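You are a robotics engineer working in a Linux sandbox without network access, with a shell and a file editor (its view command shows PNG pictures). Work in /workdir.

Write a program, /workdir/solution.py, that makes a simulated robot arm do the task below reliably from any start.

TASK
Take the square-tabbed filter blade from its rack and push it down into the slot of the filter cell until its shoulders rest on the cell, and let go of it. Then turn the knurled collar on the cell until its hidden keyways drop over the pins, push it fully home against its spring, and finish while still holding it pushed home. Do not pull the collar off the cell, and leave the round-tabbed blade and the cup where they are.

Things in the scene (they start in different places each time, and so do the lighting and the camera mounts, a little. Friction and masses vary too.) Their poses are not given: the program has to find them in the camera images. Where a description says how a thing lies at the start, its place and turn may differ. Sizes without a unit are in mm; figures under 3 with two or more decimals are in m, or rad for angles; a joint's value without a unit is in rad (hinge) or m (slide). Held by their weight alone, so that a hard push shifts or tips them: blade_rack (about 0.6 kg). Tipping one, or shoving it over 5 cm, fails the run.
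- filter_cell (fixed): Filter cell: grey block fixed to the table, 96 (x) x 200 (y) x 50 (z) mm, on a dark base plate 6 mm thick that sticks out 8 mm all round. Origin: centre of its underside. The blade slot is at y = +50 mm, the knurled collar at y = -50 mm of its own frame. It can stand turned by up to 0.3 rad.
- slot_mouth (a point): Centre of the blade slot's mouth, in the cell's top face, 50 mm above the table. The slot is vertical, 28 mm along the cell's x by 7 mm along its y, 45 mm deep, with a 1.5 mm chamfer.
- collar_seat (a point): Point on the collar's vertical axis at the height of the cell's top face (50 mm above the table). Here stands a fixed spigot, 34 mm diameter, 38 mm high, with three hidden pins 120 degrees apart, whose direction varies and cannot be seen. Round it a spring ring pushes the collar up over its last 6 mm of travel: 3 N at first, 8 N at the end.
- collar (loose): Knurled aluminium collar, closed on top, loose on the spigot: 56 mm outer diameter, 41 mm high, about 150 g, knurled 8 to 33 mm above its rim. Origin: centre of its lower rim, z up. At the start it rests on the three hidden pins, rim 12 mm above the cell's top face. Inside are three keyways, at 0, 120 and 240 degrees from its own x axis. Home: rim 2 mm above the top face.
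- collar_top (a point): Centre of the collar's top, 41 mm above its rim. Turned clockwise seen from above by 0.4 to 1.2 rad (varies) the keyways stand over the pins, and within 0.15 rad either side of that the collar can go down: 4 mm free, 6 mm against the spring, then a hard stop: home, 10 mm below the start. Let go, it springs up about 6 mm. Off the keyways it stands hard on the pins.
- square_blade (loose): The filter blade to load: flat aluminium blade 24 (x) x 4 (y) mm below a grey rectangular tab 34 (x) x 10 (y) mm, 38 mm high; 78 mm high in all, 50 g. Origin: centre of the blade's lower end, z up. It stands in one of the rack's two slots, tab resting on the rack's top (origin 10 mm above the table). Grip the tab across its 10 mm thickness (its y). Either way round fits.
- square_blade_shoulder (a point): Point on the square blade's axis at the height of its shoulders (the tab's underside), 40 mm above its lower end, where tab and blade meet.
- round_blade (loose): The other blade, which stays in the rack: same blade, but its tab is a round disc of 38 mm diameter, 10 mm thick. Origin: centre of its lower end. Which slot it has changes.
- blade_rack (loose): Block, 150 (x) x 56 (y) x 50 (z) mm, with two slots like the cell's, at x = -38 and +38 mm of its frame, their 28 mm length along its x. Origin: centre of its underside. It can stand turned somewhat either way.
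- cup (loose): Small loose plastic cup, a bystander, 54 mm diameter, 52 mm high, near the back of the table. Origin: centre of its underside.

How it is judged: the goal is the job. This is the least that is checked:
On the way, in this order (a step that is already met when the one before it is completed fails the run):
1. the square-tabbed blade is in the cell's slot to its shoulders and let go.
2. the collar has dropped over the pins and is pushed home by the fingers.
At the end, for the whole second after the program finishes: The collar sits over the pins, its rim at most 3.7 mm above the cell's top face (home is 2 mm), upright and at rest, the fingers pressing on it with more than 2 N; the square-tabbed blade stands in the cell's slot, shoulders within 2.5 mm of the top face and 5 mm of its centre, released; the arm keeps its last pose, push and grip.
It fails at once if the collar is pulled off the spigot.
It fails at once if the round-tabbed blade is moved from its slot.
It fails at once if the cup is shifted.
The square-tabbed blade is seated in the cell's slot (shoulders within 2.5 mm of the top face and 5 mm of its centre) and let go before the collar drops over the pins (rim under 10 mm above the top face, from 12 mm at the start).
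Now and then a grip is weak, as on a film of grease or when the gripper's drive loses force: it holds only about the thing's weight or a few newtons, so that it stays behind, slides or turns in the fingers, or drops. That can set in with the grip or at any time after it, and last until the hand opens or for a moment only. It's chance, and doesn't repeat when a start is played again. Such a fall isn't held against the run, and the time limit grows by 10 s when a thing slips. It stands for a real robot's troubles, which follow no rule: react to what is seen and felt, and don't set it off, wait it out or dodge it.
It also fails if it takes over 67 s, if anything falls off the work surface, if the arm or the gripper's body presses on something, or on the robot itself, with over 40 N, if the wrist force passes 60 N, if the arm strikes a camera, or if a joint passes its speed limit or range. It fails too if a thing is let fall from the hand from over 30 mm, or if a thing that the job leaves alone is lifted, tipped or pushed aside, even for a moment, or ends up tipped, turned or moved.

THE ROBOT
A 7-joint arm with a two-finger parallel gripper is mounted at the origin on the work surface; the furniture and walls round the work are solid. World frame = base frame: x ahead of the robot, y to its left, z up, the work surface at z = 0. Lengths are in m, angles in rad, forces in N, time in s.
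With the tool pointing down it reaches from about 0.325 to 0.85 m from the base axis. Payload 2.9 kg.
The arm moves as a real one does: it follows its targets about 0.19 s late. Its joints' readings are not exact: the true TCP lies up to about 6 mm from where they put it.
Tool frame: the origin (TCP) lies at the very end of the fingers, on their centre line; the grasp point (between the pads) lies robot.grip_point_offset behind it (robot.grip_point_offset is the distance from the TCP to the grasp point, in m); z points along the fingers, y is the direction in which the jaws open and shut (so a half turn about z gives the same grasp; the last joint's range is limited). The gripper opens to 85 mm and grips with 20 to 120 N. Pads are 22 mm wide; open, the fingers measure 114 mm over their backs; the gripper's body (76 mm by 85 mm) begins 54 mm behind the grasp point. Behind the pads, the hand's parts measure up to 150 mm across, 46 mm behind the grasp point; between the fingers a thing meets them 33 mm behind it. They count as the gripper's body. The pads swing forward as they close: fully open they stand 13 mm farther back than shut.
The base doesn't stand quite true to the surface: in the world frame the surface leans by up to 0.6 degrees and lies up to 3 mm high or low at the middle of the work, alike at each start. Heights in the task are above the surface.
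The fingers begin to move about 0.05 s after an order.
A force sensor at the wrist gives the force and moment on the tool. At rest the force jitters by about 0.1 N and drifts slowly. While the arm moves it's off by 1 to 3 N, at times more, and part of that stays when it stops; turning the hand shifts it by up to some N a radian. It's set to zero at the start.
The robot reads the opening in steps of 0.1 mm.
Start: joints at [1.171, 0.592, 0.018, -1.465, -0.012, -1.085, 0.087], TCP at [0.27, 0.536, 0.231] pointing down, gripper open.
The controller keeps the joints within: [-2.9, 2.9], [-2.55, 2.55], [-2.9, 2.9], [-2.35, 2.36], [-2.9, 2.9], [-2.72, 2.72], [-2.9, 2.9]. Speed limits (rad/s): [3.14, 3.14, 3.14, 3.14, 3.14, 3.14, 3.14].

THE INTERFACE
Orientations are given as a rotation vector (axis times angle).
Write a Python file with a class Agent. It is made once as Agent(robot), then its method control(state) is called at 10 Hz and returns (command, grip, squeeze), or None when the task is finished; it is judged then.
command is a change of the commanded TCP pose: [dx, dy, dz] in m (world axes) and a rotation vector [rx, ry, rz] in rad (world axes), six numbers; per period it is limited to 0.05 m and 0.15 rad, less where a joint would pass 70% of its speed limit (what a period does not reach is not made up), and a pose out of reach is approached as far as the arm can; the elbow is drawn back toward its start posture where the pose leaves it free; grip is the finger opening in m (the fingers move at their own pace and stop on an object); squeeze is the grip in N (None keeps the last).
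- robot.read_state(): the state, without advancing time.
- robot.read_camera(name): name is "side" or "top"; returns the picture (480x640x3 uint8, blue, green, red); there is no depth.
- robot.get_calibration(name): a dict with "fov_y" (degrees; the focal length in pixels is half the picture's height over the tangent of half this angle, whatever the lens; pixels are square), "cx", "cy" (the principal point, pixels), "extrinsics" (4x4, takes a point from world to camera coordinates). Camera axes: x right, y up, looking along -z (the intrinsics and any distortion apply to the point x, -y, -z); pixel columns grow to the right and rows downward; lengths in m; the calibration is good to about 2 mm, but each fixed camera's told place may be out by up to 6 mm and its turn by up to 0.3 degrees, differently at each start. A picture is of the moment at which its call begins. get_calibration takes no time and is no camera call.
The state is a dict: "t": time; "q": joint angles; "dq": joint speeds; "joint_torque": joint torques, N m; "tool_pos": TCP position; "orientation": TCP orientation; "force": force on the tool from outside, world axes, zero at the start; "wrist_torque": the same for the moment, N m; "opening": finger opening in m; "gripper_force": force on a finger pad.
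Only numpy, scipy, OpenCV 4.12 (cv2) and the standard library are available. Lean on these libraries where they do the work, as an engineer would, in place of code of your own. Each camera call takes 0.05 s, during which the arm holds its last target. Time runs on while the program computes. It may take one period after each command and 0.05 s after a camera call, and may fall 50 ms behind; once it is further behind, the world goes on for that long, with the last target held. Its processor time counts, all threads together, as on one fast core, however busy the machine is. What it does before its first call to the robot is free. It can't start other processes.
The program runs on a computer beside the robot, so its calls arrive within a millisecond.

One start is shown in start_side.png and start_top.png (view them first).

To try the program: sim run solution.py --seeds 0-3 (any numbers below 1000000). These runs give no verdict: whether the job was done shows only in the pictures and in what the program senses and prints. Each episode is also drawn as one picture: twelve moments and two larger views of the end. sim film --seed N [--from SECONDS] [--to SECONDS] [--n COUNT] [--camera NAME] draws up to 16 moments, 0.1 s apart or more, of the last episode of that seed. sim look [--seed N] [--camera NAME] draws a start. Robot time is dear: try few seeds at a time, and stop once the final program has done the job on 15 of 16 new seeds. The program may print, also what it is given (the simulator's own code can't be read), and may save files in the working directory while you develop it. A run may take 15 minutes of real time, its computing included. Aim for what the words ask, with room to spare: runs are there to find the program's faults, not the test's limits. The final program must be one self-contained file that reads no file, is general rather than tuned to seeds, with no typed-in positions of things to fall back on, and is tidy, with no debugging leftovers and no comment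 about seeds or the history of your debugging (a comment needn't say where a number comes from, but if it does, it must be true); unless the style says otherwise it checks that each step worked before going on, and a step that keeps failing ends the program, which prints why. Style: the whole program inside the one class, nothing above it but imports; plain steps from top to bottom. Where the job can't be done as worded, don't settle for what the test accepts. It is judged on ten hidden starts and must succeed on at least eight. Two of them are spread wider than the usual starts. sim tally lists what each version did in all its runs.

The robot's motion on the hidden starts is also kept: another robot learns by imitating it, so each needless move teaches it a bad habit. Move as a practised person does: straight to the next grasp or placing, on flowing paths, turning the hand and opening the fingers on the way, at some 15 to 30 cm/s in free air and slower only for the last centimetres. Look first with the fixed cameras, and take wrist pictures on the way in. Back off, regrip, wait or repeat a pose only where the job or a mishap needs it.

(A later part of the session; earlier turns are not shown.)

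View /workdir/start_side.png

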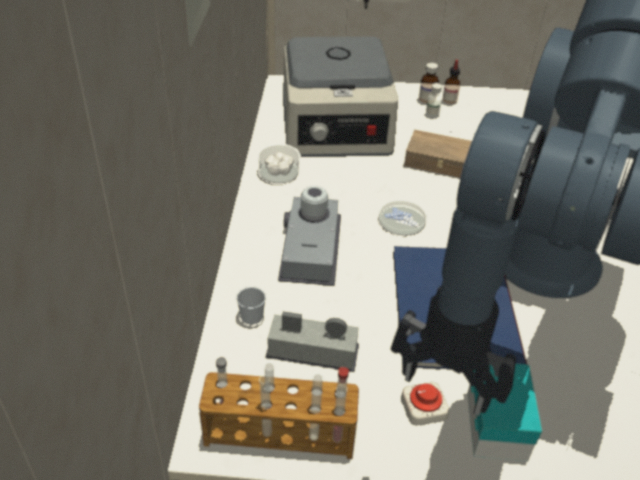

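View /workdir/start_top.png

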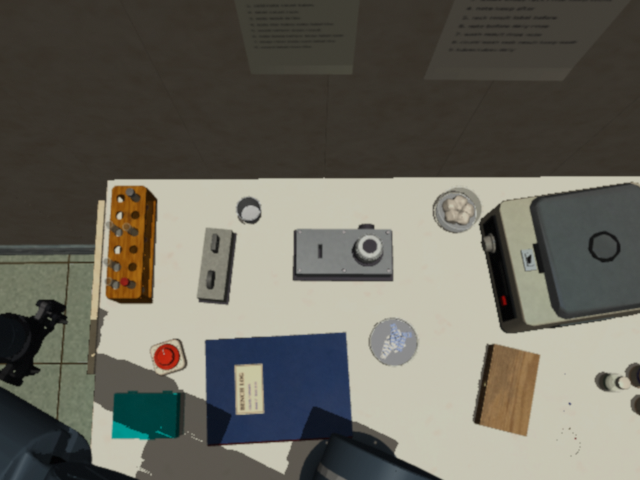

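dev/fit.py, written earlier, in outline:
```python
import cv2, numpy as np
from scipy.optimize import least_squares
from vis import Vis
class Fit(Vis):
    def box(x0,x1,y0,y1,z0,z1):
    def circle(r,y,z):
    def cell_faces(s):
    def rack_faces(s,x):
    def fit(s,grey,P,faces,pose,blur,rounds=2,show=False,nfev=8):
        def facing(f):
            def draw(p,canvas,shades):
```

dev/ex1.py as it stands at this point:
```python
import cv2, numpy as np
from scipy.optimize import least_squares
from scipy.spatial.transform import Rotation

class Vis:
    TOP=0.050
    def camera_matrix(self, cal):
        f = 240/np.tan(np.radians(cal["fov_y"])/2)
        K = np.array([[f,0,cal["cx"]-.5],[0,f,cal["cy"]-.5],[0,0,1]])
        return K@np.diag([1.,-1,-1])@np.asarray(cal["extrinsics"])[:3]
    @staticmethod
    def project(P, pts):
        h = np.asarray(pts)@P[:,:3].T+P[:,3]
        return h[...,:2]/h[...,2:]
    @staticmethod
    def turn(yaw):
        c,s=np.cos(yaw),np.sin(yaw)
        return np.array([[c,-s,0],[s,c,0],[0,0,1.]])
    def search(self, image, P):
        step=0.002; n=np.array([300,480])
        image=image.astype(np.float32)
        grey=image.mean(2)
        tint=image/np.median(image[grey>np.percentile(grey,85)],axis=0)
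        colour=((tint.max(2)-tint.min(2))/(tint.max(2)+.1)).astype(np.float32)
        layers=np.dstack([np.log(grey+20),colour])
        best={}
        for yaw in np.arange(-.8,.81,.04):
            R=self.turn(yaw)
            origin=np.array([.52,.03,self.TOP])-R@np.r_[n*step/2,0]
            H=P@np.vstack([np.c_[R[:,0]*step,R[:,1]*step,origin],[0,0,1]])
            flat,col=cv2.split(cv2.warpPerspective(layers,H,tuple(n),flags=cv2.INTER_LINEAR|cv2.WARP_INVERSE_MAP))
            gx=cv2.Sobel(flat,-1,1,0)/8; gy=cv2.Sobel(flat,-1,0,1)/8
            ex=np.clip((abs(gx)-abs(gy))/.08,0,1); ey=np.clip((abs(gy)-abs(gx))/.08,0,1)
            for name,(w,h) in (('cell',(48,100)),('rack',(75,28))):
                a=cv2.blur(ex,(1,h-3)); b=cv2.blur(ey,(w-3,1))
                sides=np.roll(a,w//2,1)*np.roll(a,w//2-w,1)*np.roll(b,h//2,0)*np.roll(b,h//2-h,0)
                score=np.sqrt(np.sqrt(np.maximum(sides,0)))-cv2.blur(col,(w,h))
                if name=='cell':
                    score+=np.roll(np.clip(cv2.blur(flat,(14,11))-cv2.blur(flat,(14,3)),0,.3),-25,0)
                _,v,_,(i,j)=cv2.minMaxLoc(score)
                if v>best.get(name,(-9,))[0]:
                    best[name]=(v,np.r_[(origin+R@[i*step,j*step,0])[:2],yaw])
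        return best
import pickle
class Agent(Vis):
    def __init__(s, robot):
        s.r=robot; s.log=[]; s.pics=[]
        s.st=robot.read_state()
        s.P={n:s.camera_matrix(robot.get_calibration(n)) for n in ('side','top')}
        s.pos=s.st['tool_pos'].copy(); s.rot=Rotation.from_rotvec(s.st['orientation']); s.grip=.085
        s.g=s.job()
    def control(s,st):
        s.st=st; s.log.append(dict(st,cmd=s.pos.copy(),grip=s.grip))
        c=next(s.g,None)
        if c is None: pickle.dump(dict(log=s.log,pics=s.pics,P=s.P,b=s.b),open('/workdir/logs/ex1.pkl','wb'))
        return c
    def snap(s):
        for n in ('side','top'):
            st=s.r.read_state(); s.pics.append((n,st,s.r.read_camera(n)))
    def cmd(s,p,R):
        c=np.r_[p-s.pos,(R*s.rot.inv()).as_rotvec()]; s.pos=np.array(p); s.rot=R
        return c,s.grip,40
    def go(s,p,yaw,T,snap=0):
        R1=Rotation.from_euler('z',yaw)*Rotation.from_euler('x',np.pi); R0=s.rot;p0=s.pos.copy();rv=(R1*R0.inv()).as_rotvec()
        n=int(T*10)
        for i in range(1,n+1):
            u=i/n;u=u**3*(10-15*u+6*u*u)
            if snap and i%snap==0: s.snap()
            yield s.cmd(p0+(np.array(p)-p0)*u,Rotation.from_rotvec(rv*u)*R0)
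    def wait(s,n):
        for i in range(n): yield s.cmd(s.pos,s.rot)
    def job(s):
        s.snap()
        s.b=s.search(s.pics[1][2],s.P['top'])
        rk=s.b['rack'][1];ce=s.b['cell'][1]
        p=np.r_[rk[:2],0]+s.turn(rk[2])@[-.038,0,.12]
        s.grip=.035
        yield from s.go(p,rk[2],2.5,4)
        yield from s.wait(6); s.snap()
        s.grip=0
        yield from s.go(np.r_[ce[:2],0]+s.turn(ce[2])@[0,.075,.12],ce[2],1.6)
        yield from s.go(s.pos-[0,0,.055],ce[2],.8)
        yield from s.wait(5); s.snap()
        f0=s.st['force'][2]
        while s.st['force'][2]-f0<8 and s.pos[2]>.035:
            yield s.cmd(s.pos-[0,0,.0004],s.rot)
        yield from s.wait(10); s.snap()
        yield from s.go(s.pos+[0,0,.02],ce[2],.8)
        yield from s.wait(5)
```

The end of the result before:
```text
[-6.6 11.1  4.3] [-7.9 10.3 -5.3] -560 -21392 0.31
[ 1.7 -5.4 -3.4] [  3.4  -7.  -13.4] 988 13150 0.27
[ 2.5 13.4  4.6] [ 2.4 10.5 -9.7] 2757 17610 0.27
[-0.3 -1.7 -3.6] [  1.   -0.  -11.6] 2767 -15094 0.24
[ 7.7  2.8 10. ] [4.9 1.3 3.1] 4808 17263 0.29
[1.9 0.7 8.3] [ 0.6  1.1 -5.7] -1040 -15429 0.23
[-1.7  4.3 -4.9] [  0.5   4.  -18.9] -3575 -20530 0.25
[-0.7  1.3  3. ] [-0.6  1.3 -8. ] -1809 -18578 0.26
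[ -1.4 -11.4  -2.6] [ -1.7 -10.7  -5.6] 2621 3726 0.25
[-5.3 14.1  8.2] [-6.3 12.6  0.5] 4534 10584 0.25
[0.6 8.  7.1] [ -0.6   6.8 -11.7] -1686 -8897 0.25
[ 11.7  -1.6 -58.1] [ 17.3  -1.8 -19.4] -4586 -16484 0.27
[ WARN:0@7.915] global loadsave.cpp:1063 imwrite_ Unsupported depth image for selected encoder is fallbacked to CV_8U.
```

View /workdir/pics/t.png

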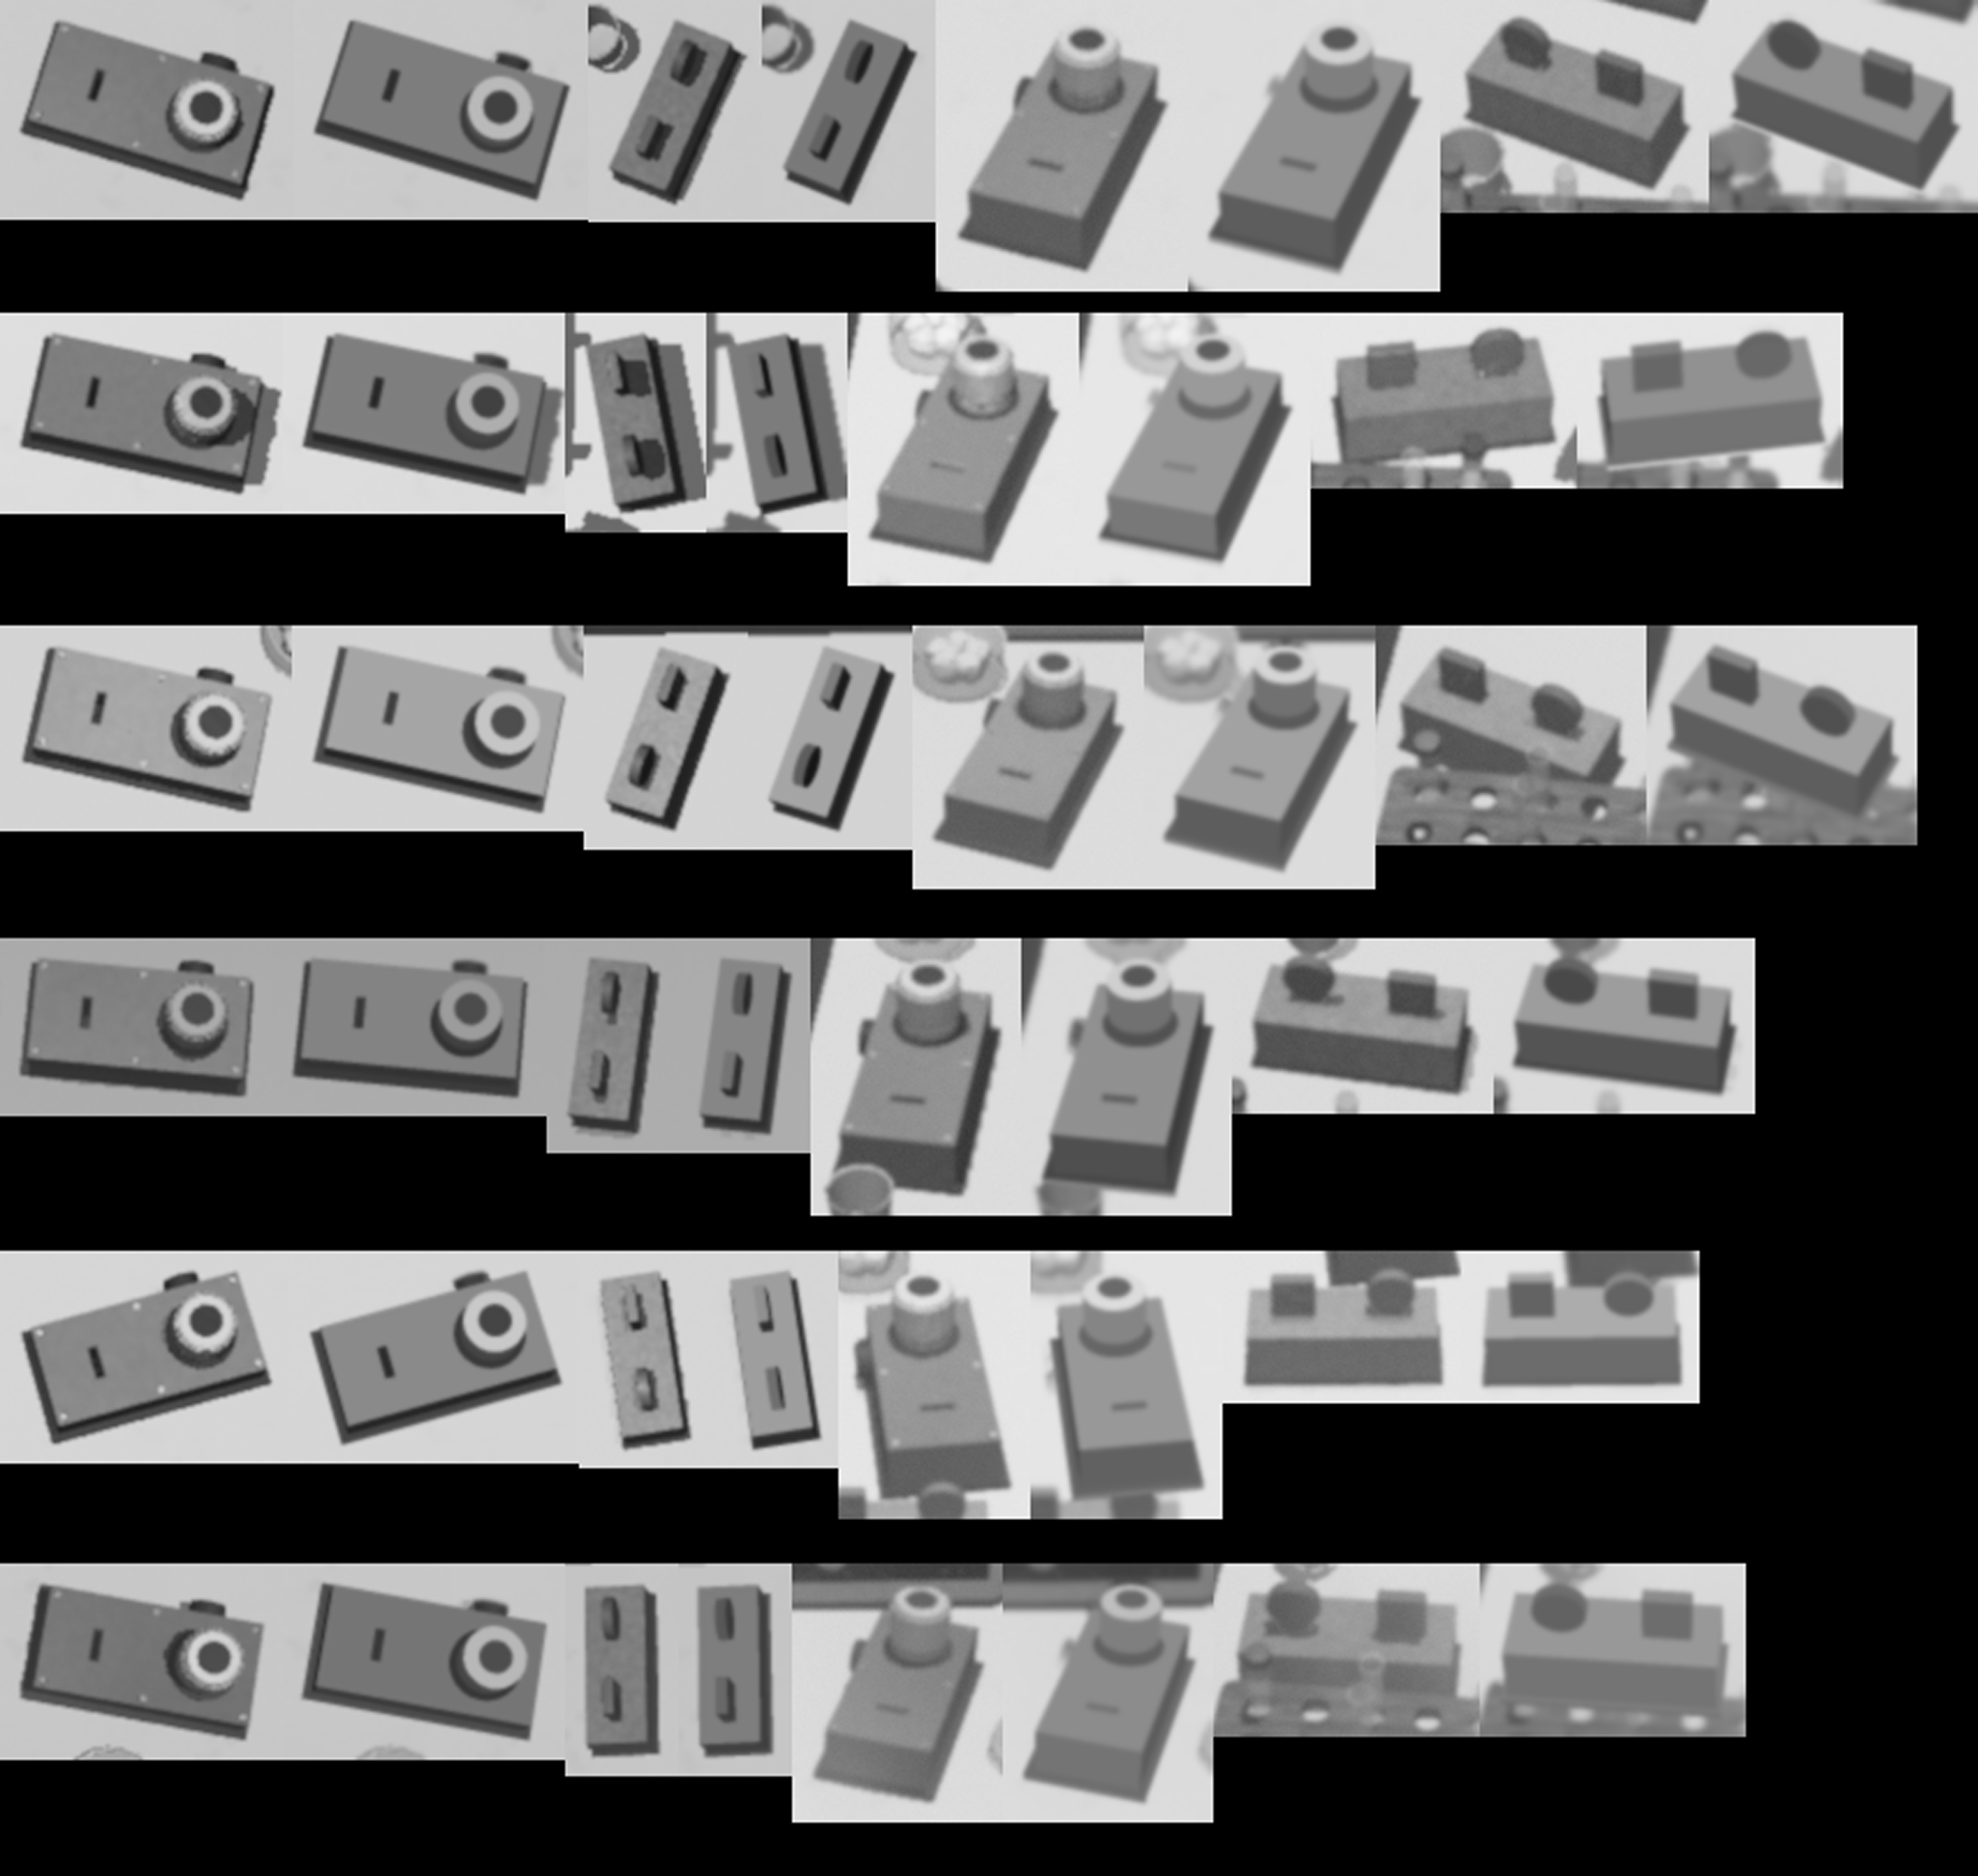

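```bash
cd /workdir; cat > dev/hand.py <<'E'
import cv2, numpy as np
from scipy.spatial.transform import Rotation
from fit import Fit
H=dict(r0=38.,r1=38.,zb0=-170.,zb1=-122.,zb2=-112.,pw=19.,py=38.,pz=-100.,kw=19.,kr=6.,dw=7.,dr=7.,cw=13.,cr=7.,fw=11.,padt=8.,tip=0.)
class Hand(Fit):
    def hand_parts(s,opening):
        half=opening*500
        a=np.linspace(0,2*np.pi,12,endpoint=False)
        def pin(c,r,w): return np.array([[x,c[0]+r*np.cos(t),c[1]+r*np.sin(t)] for t in a for x in (-w,w)])
        dy=half-5.7; link=np.array([dy,np.sqrt(57.5**2-dy**2)])
        th=np.arctan2(link[1],link[0])-np.arctan2(44,37)
        A=np.array([13.2,-101.7]);B=A+link;E=np.array([30.6,-107.7]);C=E+s.turn(th)[:2,:2]@[31.5,-4.1];D=B+[18,-6.5]
        tip=B[1]+44.5+H['tip']
        pad=np.vstack(s.box(-11,11,half,half+H['padt'],tip-37.5,tip))
        finger=[np.r_[pin(A,H['kr'],H['kw']),pin(B,H['kr'],H['kw'])],np.r_[pin(E,H['dr'],H['dw']),pin(C,H['dr'],H['dw'])],
            np.r_[pin(C,H['cr'],H['cw']),pin(D,H['cr'],H['cw'])],np.r_[pin(D,6,H['fw']),pin(B,6,H['fw']),pin([half+8,tip-22],5,H['fw'])],pad]
        body=[np.r_[s.circle(H['r0'],0,H['zb0']),s.circle(H['r1'],0,H['zb1'])],np.r_[s.circle(H['r1'],0,H['zb1']),np.vstack(s.box(-H['pw'],H['pw'],-H['py'],H['py'],H['zb2'],H['zb2']))],np.vstack(s.box(-H['pw'],H['pw'],-H['py'],H['py'],H['zb2'],H['pz']))]
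        return body+finger+[f*[1,-1,1] for f in finger]
    def silhouette(s,uvs,lo,size,S=4):
        m=np.zeros((size[1]*S,size[0]*S),np.uint8)
        for uv in uvs: cv2.fillConvexPoly(m,cv2.convexHull(np.int32(((uv-lo+.5)*S-.5)*16)),255,cv2.LINE_8,4)
        return cv2.resize(m,tuple(size),interpolation=cv2.INTER_AREA).astype(np.float32)/255
    def match(s,grey,uvs,hidden=(),reach=14,show=False):
        allp=np.vstack(uvs);lo=np.floor(allp.min(0)).astype(int)-4;size=np.ceil(allp.max(0)).astype(int)+5-lo
        m=s.silhouette(uvs,lo,size)
        keep=1-cv2.dilate(s.silhouette(hidden,lo,size),np.ones((5,5)))
        grad=lambda im:np.dstack([cv2.Sobel(im,-1,1,0),cv2.Sobel(im,-1,0,1)])/8
        T=-grad(m)*keep[...,None]
        crop=cv2.getRectSubPix(grey,tuple(size+2*reach),tuple(lo+(size-1)/2))
        g=grad(crop);mag=np.linalg.norm(g,axis=2,keepdims=True)
        g=g/(mag+s.soft)
        sc=cv2.matchTemplate(g,T,cv2.TM_CCORR)/np.linalg.norm(T,axis=2).sum()
        big=cv2.resize(sc,None,fx=10,fy=10,interpolation=cv2.INTER_LANCZOS4)
        _,v,_,p=cv2.minMaxLoc(big)
        sh=(np.array(p)+.5)/10-.5-reach
        if show:
            z=cv2.cvtColor(np.uint8(255*(np.clip(cv2.resize(crop,None,fx=3,fy=3,interpolation=cv2.INTER_CUBIC),0,255)/255)**.6),cv2.COLOR_GRAY2BGR)
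            mm=s.silhouette([(u+sh-lo+reach+.5)*3-.5 for u in uvs],np.zeros(2),(size+2*reach)*3,1)
            cv2.drawContours(z,cv2.findContours(np.uint8(mm>.5),cv2.RETR_LIST,cv2.CHAIN_APPROX_NONE)[0],-1,(0,0,255))
            return sh,v,z
        return sh,v
    soft=12
    def hand_shift(s,grey,P,st,**k):
        R=Rotation.from_rotvec(st['orientation']).as_matrix()
        pr=lambda p:s.project(P,p@R.T*1e-3+st['tool_pos'])
        return s.match(grey,[pr(p) for p in s.hand_parts(st['opening'])],[pr(np.r_[s.circle(42,0,-165),s.circle(46,0,-330)])],**k)
E
cat > dev/v3.py <<'E'
import pickle,cv2,numpy as np,sys,time
sys.path.insert(0,'dev');from hand import *
np.set_printoptions(precision=2,suppress=True,linewidth=170)
d=pickle.load(open('logs/ex1.pkl','rb'));V=Hand()
rows={'side':[],'top':[]}
for k,(n,st,im) in sorted(enumerate(d['pics']),key=lambda a:a[1][0]):
    t=time.time();sh,v,z=V.hand_shift(np.float32(im.mean(2)),d['P'][n],st,show=True);print(n,k//2,sh,'%.2f %.3f'%(v,time.time()-t))
    rows[n].append(np.pad(z,((0,600),(0,600),(0,0)))[:430,:400])
cv2.imwrite('pics/t.png',np.vstack([np.hstack(rows[n][i:i+5]) for n in rows for i in (0,5)]))
E
python3 dev/v3.py
```

View /workdir/pics/t.png

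```text
side 0 [-0.75  0.95] 0.30 0.034
side 1 [-0.85  0.25] 0.29 0.026
side 2 [-0.65  0.95] 0.30 0.026
side 3 [0.55 0.15] 0.48 0.023
side 4 [-0.15 -5.15] 0.43 0.021
side 5 [-0.45 -5.15] 0.41 0.022
side 6 [ 0.05 -3.65] 0.41 0.019
side 7 [ 0.35 -0.05] 0.40 0.019
side 8 [  1.15 -12.55] 0.40 0.019
side 9 [  1.05 -12.55] 0.36 0.019
top 0 [-0.85 -5.55] 0.48 0.020
top 1 [-0.75 -5.65] 0.49 0.019
top 2 [-0.45 -5.65] 0.51 0.019
top 3 [ 0.05 -5.45] 0.54 0.018
top 4 [ 1.25 -4.35] 0.47 0.018
top 5 [ 0.85 -5.25] 0.46 0.018
top 6 [-1.75 -5.05] 0.42 0.018
top 7 [-2.25 -5.45] 0.42 0.018
top 8 [ 1.45 -3.35] 0.37 0.017
top 9 [ 1.25 -3.05] 0.36 0.017
```

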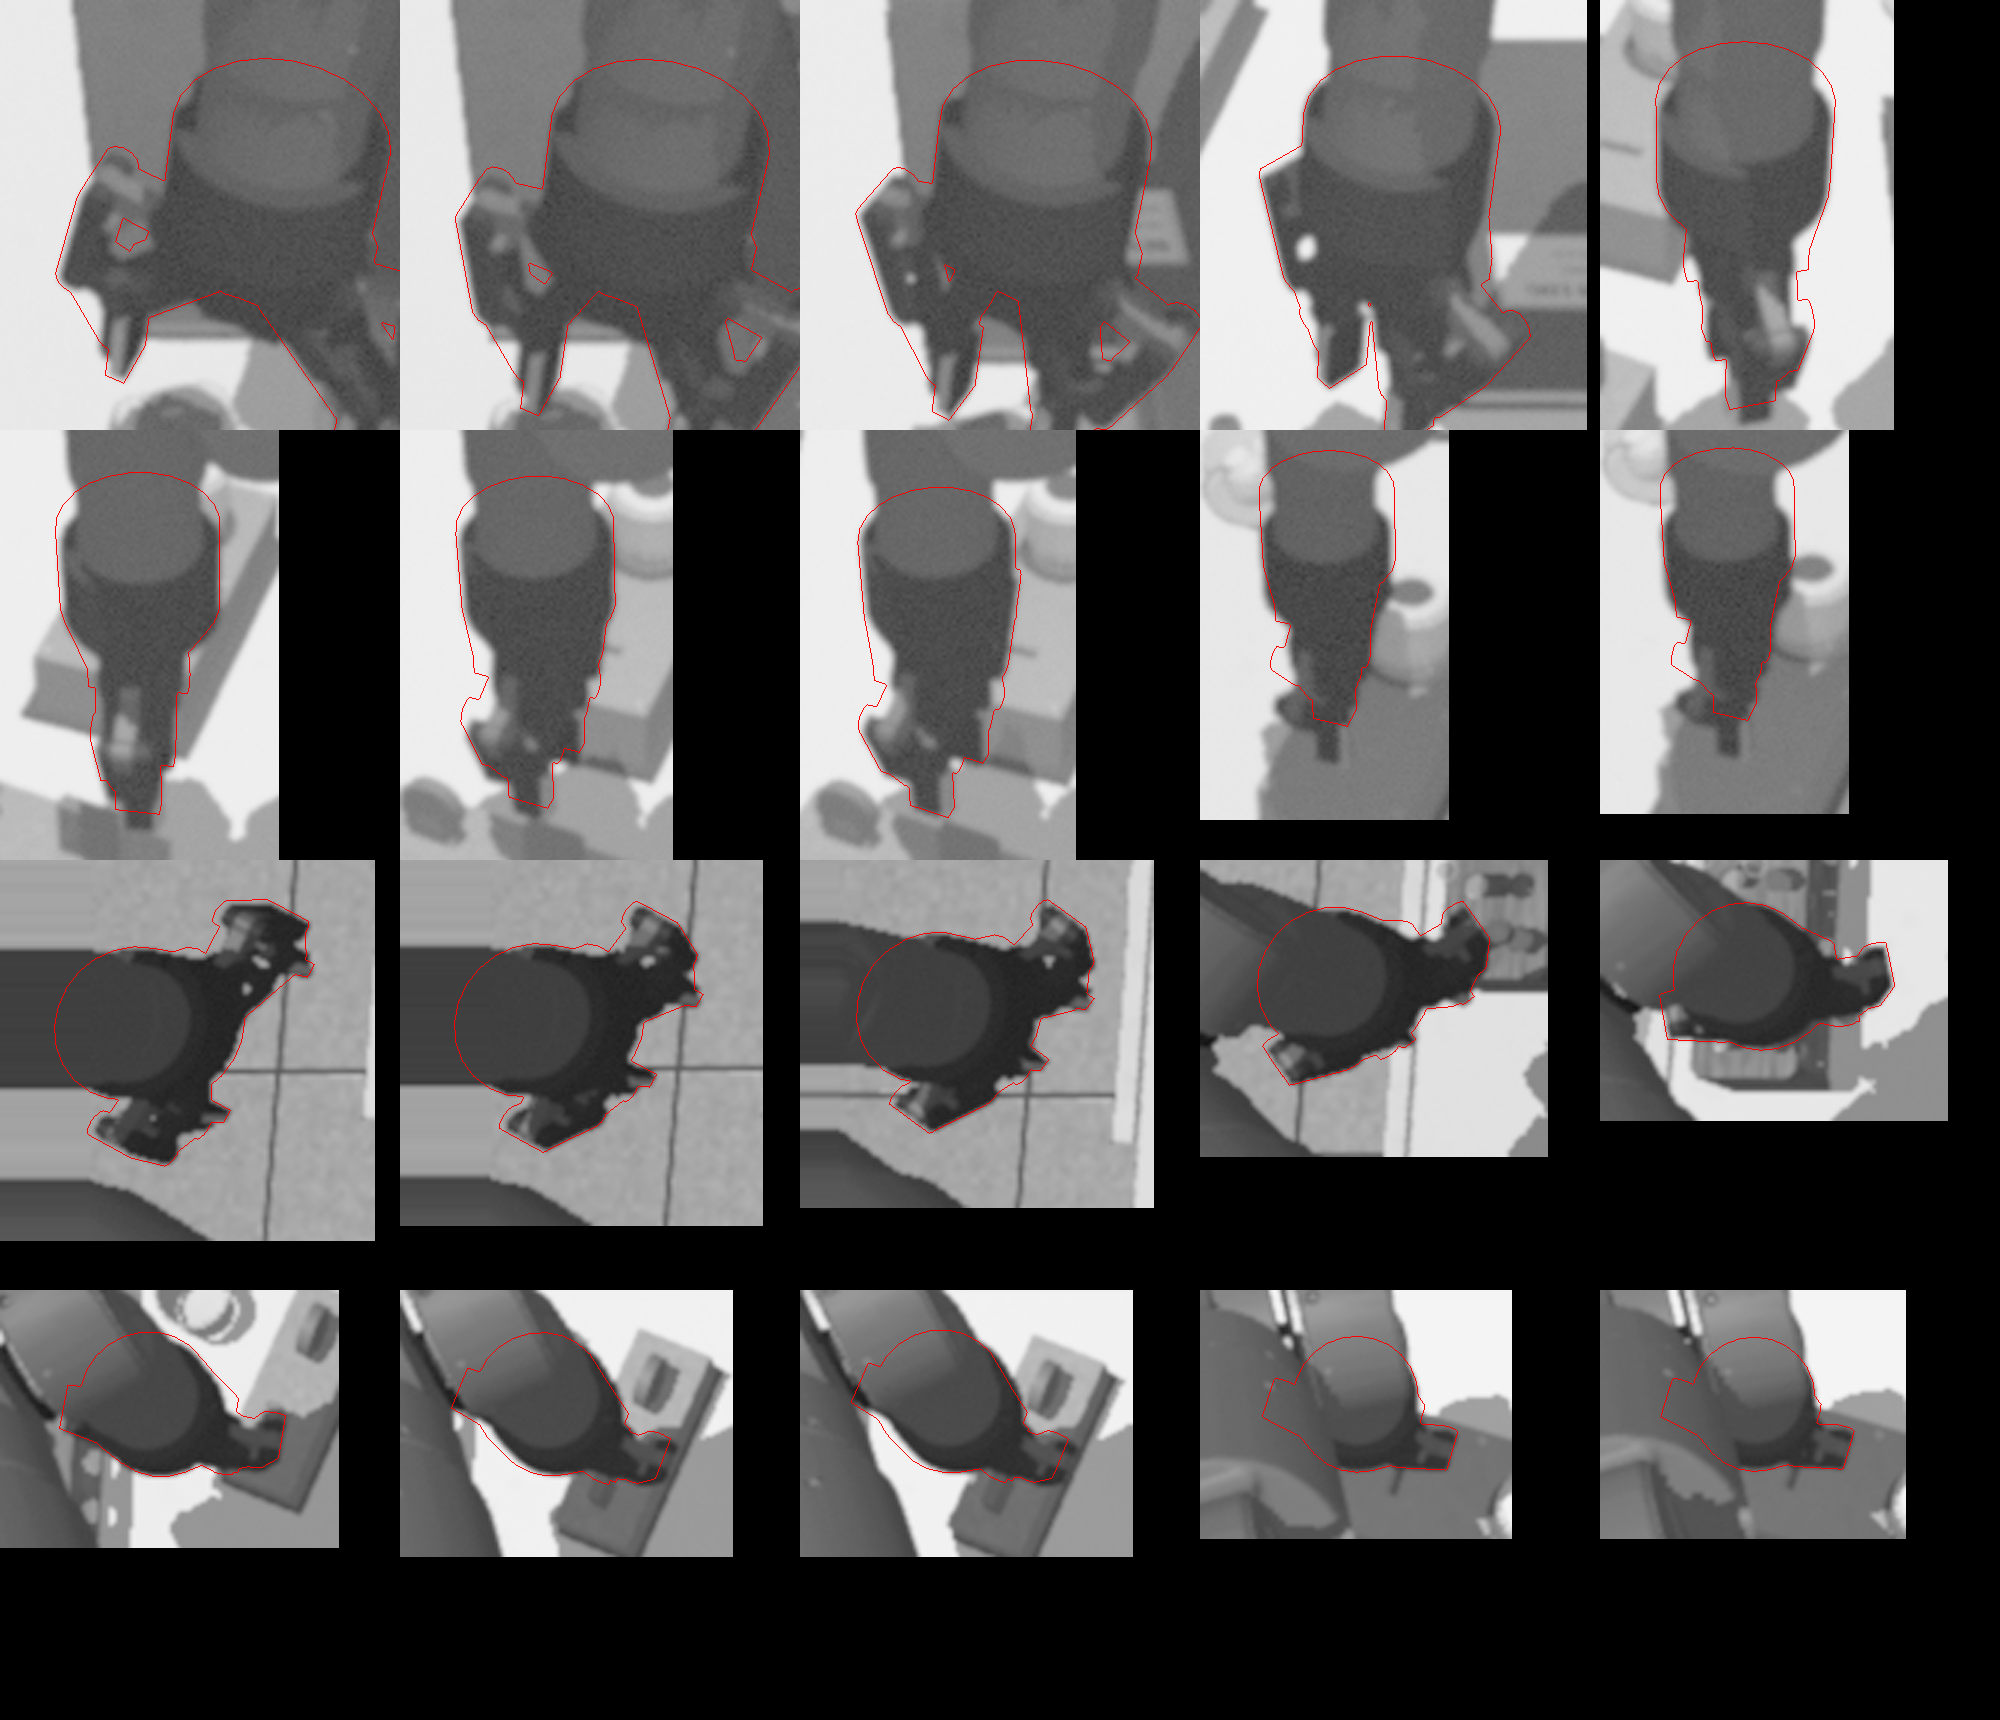

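```bash
cd /workdir; python3 - <<'E'
s=open('dev/ex1.py').read()
s=s[:s.index('    def job(s):')].replace('ex1.pkl','ex2.pkl')+'''    def job(s):
        s.snap(); s.b=None
        s.grip=.035
        p=[.50,.27,.16]
        yield from s.go(p,1.2,2)
        for y,g in ((1.2,.035),(.8,.07),(.4,.035),(.2,.01),(0,.035),(-.2,.01),(-.4,.035),(-.8,.07),(-1.2,.035),(-1.6,.055)):
            s.grip=g
            yield from s.go(p,y,.5)
            yield from s.wait(4); s.snap()
'''
open('dev/ex2.py','w').write(s)
E
sim run dev/ex2.py --seeds 10
python3 - <<'E'
s=open('dev/hand.py').read()
s=s.replace("fw=11.,","fw=7.,f2=7.,fr=6.,bw=7.,bt=10.,bz=5.,fz=25.,ft=11.,cr2=7.,zb3=-112.,py2=38.,pw2=19.,")
s=s.replace("np.r_[pin(D,6,H['fw']),pin(B,6,H['fw']),pin([half+8,tip-22],5,H['fw'])],pad]","np.r_[pin(D,H['fr'],H['fw']),pin(B,H['fr'],H['fw']),pin([half+H['ft'],tip-H['fz']-10],3,H['fw'])],pad,np.vstack(s.box(-H['bw'],H['bw'],half+4,half+H['bt'],tip-37.5,tip-H['bz']))]")
s=s.replace("pin(D,H['cr'],H['cw'])","pin(D,H['cr2'],H['f2'])").replace("f2=7.","f2=13.")
s=s.replace("s.box(-H['pw'],H['pw'],-H['py'],H['py'],H['zb2'],H['pz'])","s.box(-H['pw2'],H['pw2'],-H['py2'],H['py2'],H['zb1'],H['pz'])").replace("zb3=-112.,","")
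open('dev/hand.py','w').write(s)
E
cat > dev/v4.py <<'E'
import pickle,cv2,numpy as np,sys,time,json
sys.path.insert(0,'dev');from hand import *
from multiprocessing import Pool
cv2.setNumThreads(1)
np.set_printoptions(precision=2,suppress=True,linewidth=170)
V=Hand();S=[]
for f in ('ex2','ex1'):
    d=pickle.load(open(f'logs/{f}.pkl','rb'))
    for k,(n,st,im) in enumerate(d['pics']):
        if f=='ex2' or k//2 in (3,7,8): S.append((f,n,np.float32(im.mean(2)),d['P'][n].copy(),st))
base={}
for f in ('ex2','ex1'):
  for n in ('side','top'):
    base[f,n]=np.median([V.hand_shift(g,P,st)[0] for ff,nn,g,P,st in S if (ff,nn)==(f,n)][:3 if f=='ex2' else 1],0)
for f,n,g,P,st in S: P[:2]+=np.outer(base[f,n],P[2])
def ev(h):
    H.update(h); return np.mean([V.hand_shift(g,P,st,reach=3)[1] for f,n,g,P,st in S])
h=dict(H)
with Pool(4) as p:
    for step in (3,2,1.5,1,.5):
        for k in h:
            c=[dict(h,**{k:h[k]+step*m}) for m in (0,-1,1,-2 if step>1 else 2)]
            v=p.map(ev,c);h=c[int(np.argmax(v))]
        print(max(v),h,flush=True)
json.dump(h,open('dev/H.json','w'));H.update(h)
rows={'side':[],'top':[]}
for f,n,g,P,st in sorted(S,key=lambda a:a[1]):
    sh,v,z=V.hand_shift(g,P,st,show=True);print(f,n,sh+base[f,n],'%.2f'%v)
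    rows[n].append(np.pad(z,((0,600),(0,600),(0,0)))[:460,:400])
cv2.imwrite('pics/t.png',np.vstack([np.hstack(rows[n][i:i+5]) for n in rows for i in (1,6)]))
E
time OMP_NUM_THREADS=1 python3 dev/v4.py
```

View /workdir/pics/t.png

```text
seed 10: ran (13.4 s)
  peaks (forces smoothed over 0.04 s; joint_speed as a share of its limit): {'wrist_N': 1.18, 'joint_speed': 0.31}
seed 10 drawn, picture: /workdir/pics/film_14_10.png
1 run
0.5351146087050438 {'r0': 35.0, 'r1': 35.0, 'zb0': -176.0, 'zb1': -119.0, 'zb2': -118.0, 'pw': 13.0, 'py': 32.0, 'pz': -106.0, 'kw': 16.0, 'kr': 6.0, 'dw': 7.0, 'dr': 4.0, 'cw': 10.0, 'cr': 7.0, 'fw': 7.0, 'f2': 13.0, 'fr': 6.0, 'bw': 10.0, 'bt': 10.0, 'bz': 8.0, 'fz': 25.0, 'ft': 8.0, 'cr2': 7.0, 'py2': 32.0, 'pw2': 13.0, 'padt': 5.0, 'tip': 0.0}
0.5489196500607899 {'r0': 37.0, 'r1': 35.0, 'zb0': -174.0, 'zb1': -123.0, 'zb2': -122.0, 'pw': 9.0, 'py': 34.0, 'pz': -104.0, 'kw': 16.0, 'kr': 6.0, 'dw': 7.0, 'dr': 4.0, 'cw': 10.0, 'cr': 7.0, 'fw': 7.0, 'f2': 13.0, 'fr': 6.0, 'bw': 8.0, 'bt': 12.0, 'bz': 4.0, 'fz': 25.0, 'ft': 6.0, 'cr2': 7.0, 'py2': 32.0, 'pw2': 13.0, 'padt': 5.0, 'tip': -2.0}
0.5560928359627724 {'r0': 38.5, 'r1': 35.0, 'zb0': -172.5, 'zb1': -124.5, 'zb2': -122.0, 'pw': 9.0, 'py': 35.5, 'pz': -102.5, 'kw': 14.5, 'kr': 7.5, 'dw': 7.0, 'dr': 5.5, 'cw': 10.0, 'cr': 7.0, 'fw': 7.0, 'f2': 13.0, 'fr': 6.0, 'bw': 8.0, 'bt': 12.0, 'bz': 4.0, 'fz': 23.5, 'ft': 6.0, 'cr2': 5.5, 'py2': 32.0, 'pw2': 14.5, 'padt': 5.0, 'tip': -3.5}
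0.564423897436687 {'r0': 40.5, 'r1': 35.0, 'zb0': -170.5, 'zb1': -125.5, 'zb2': -123.0, 'pw': 8.0, 'py': 36.5, 'pz': -100.5, 'kw': 14.5, 'kr': 6.5, 'dw': 7.0, 'dr': 5.5, 'cw': 11.0, 'cr': 6.0, 'fw': 7.0, 'f2': 12.0, 'fr': 5.0, 'bw': 8.0, 'bt': 12.0, 'bz': 4.0, 'fz': 23.5, 'ft': 6.0, 'cr2': 5.5, 'py2': 31.0, 'pw2': 14.5, 'padt': 5.0, 'tip': -3.5}
0.5673817098140717 {'r0': 41.0, 'r1': 35.5, 'zb0': -171.0, 'zb1': -126.0, 'zb2': -123.5, 'pw': 7.5, 'py': 37.0, 'pz': -99.5, 'kw': 14.5, 'kr': 6.0, 'dw': 7.5, 'dr': 5.0, 'cw': 11.5, 'cr': 6.0, 'fw': 7.5, 'f2': 12.0, 'fr': 5.5, 'bw': 7.5, 'bt': 12.5, 'bz': 4.5, 'fz': 24.5, 'ft': 5.5, 'cr2': 5.5, 'py2': 31.0, 'pw2': 14.5, 'padt': 5.5, 'tip': -3.5}
ex2 side [-2.1  2. ] 0.35
ex2 side [-1.1  2.1] 0.57
ex2 side [-1.  2.] 0.64
ex2 side [-0.7  1.6] 0.70
ex2 side [-0.8  1.2] 0.66
ex2 side [-1.2  1.1] 0.68
ex2 side [-1.1  1.5] 0.70
ex2 side [-1.1  1.9] 0.69
ex2 side [-1.  2.] 0.58
ex2 side [-1.   2.1] 0.58
ex2 side [-1.   1.9] 0.57
ex1 side [-0.5  2. ] 0.52
ex1 side [0.3 1.8] 0.60
ex1 side [1.  1.9] 0.52
ex2 top [ 0.1 -2.2] 0.60
ex2 top [ 0.9 -1.1] 0.43
ex2 top [ 0.9 -1.1] 0.44
ex2 top [ 1.3 -1.2] 0.46
ex2 top [ 1.4 -1.2] 0.55
ex2 top [ 1.2 -1.1] 0.56
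ex2 top [ 1.1 -1.1] 0.68
ex2 top [ 1.2 -1.2] 0.67
ex2 top [ 1.2 -1.1] 0.63
ex2 top [ 0.8 -0.6] 0.52
ex2 top [-1.   8.9] 0.51
ex1 top [ 0.9 -4.6] 0.65
ex1 top [ 4.  -3.3] 0.47
ex1 top [ 1.8 -2.4] 0.40

real	0m43.104s
user	2m37.749s
sys	0m0.344s
```

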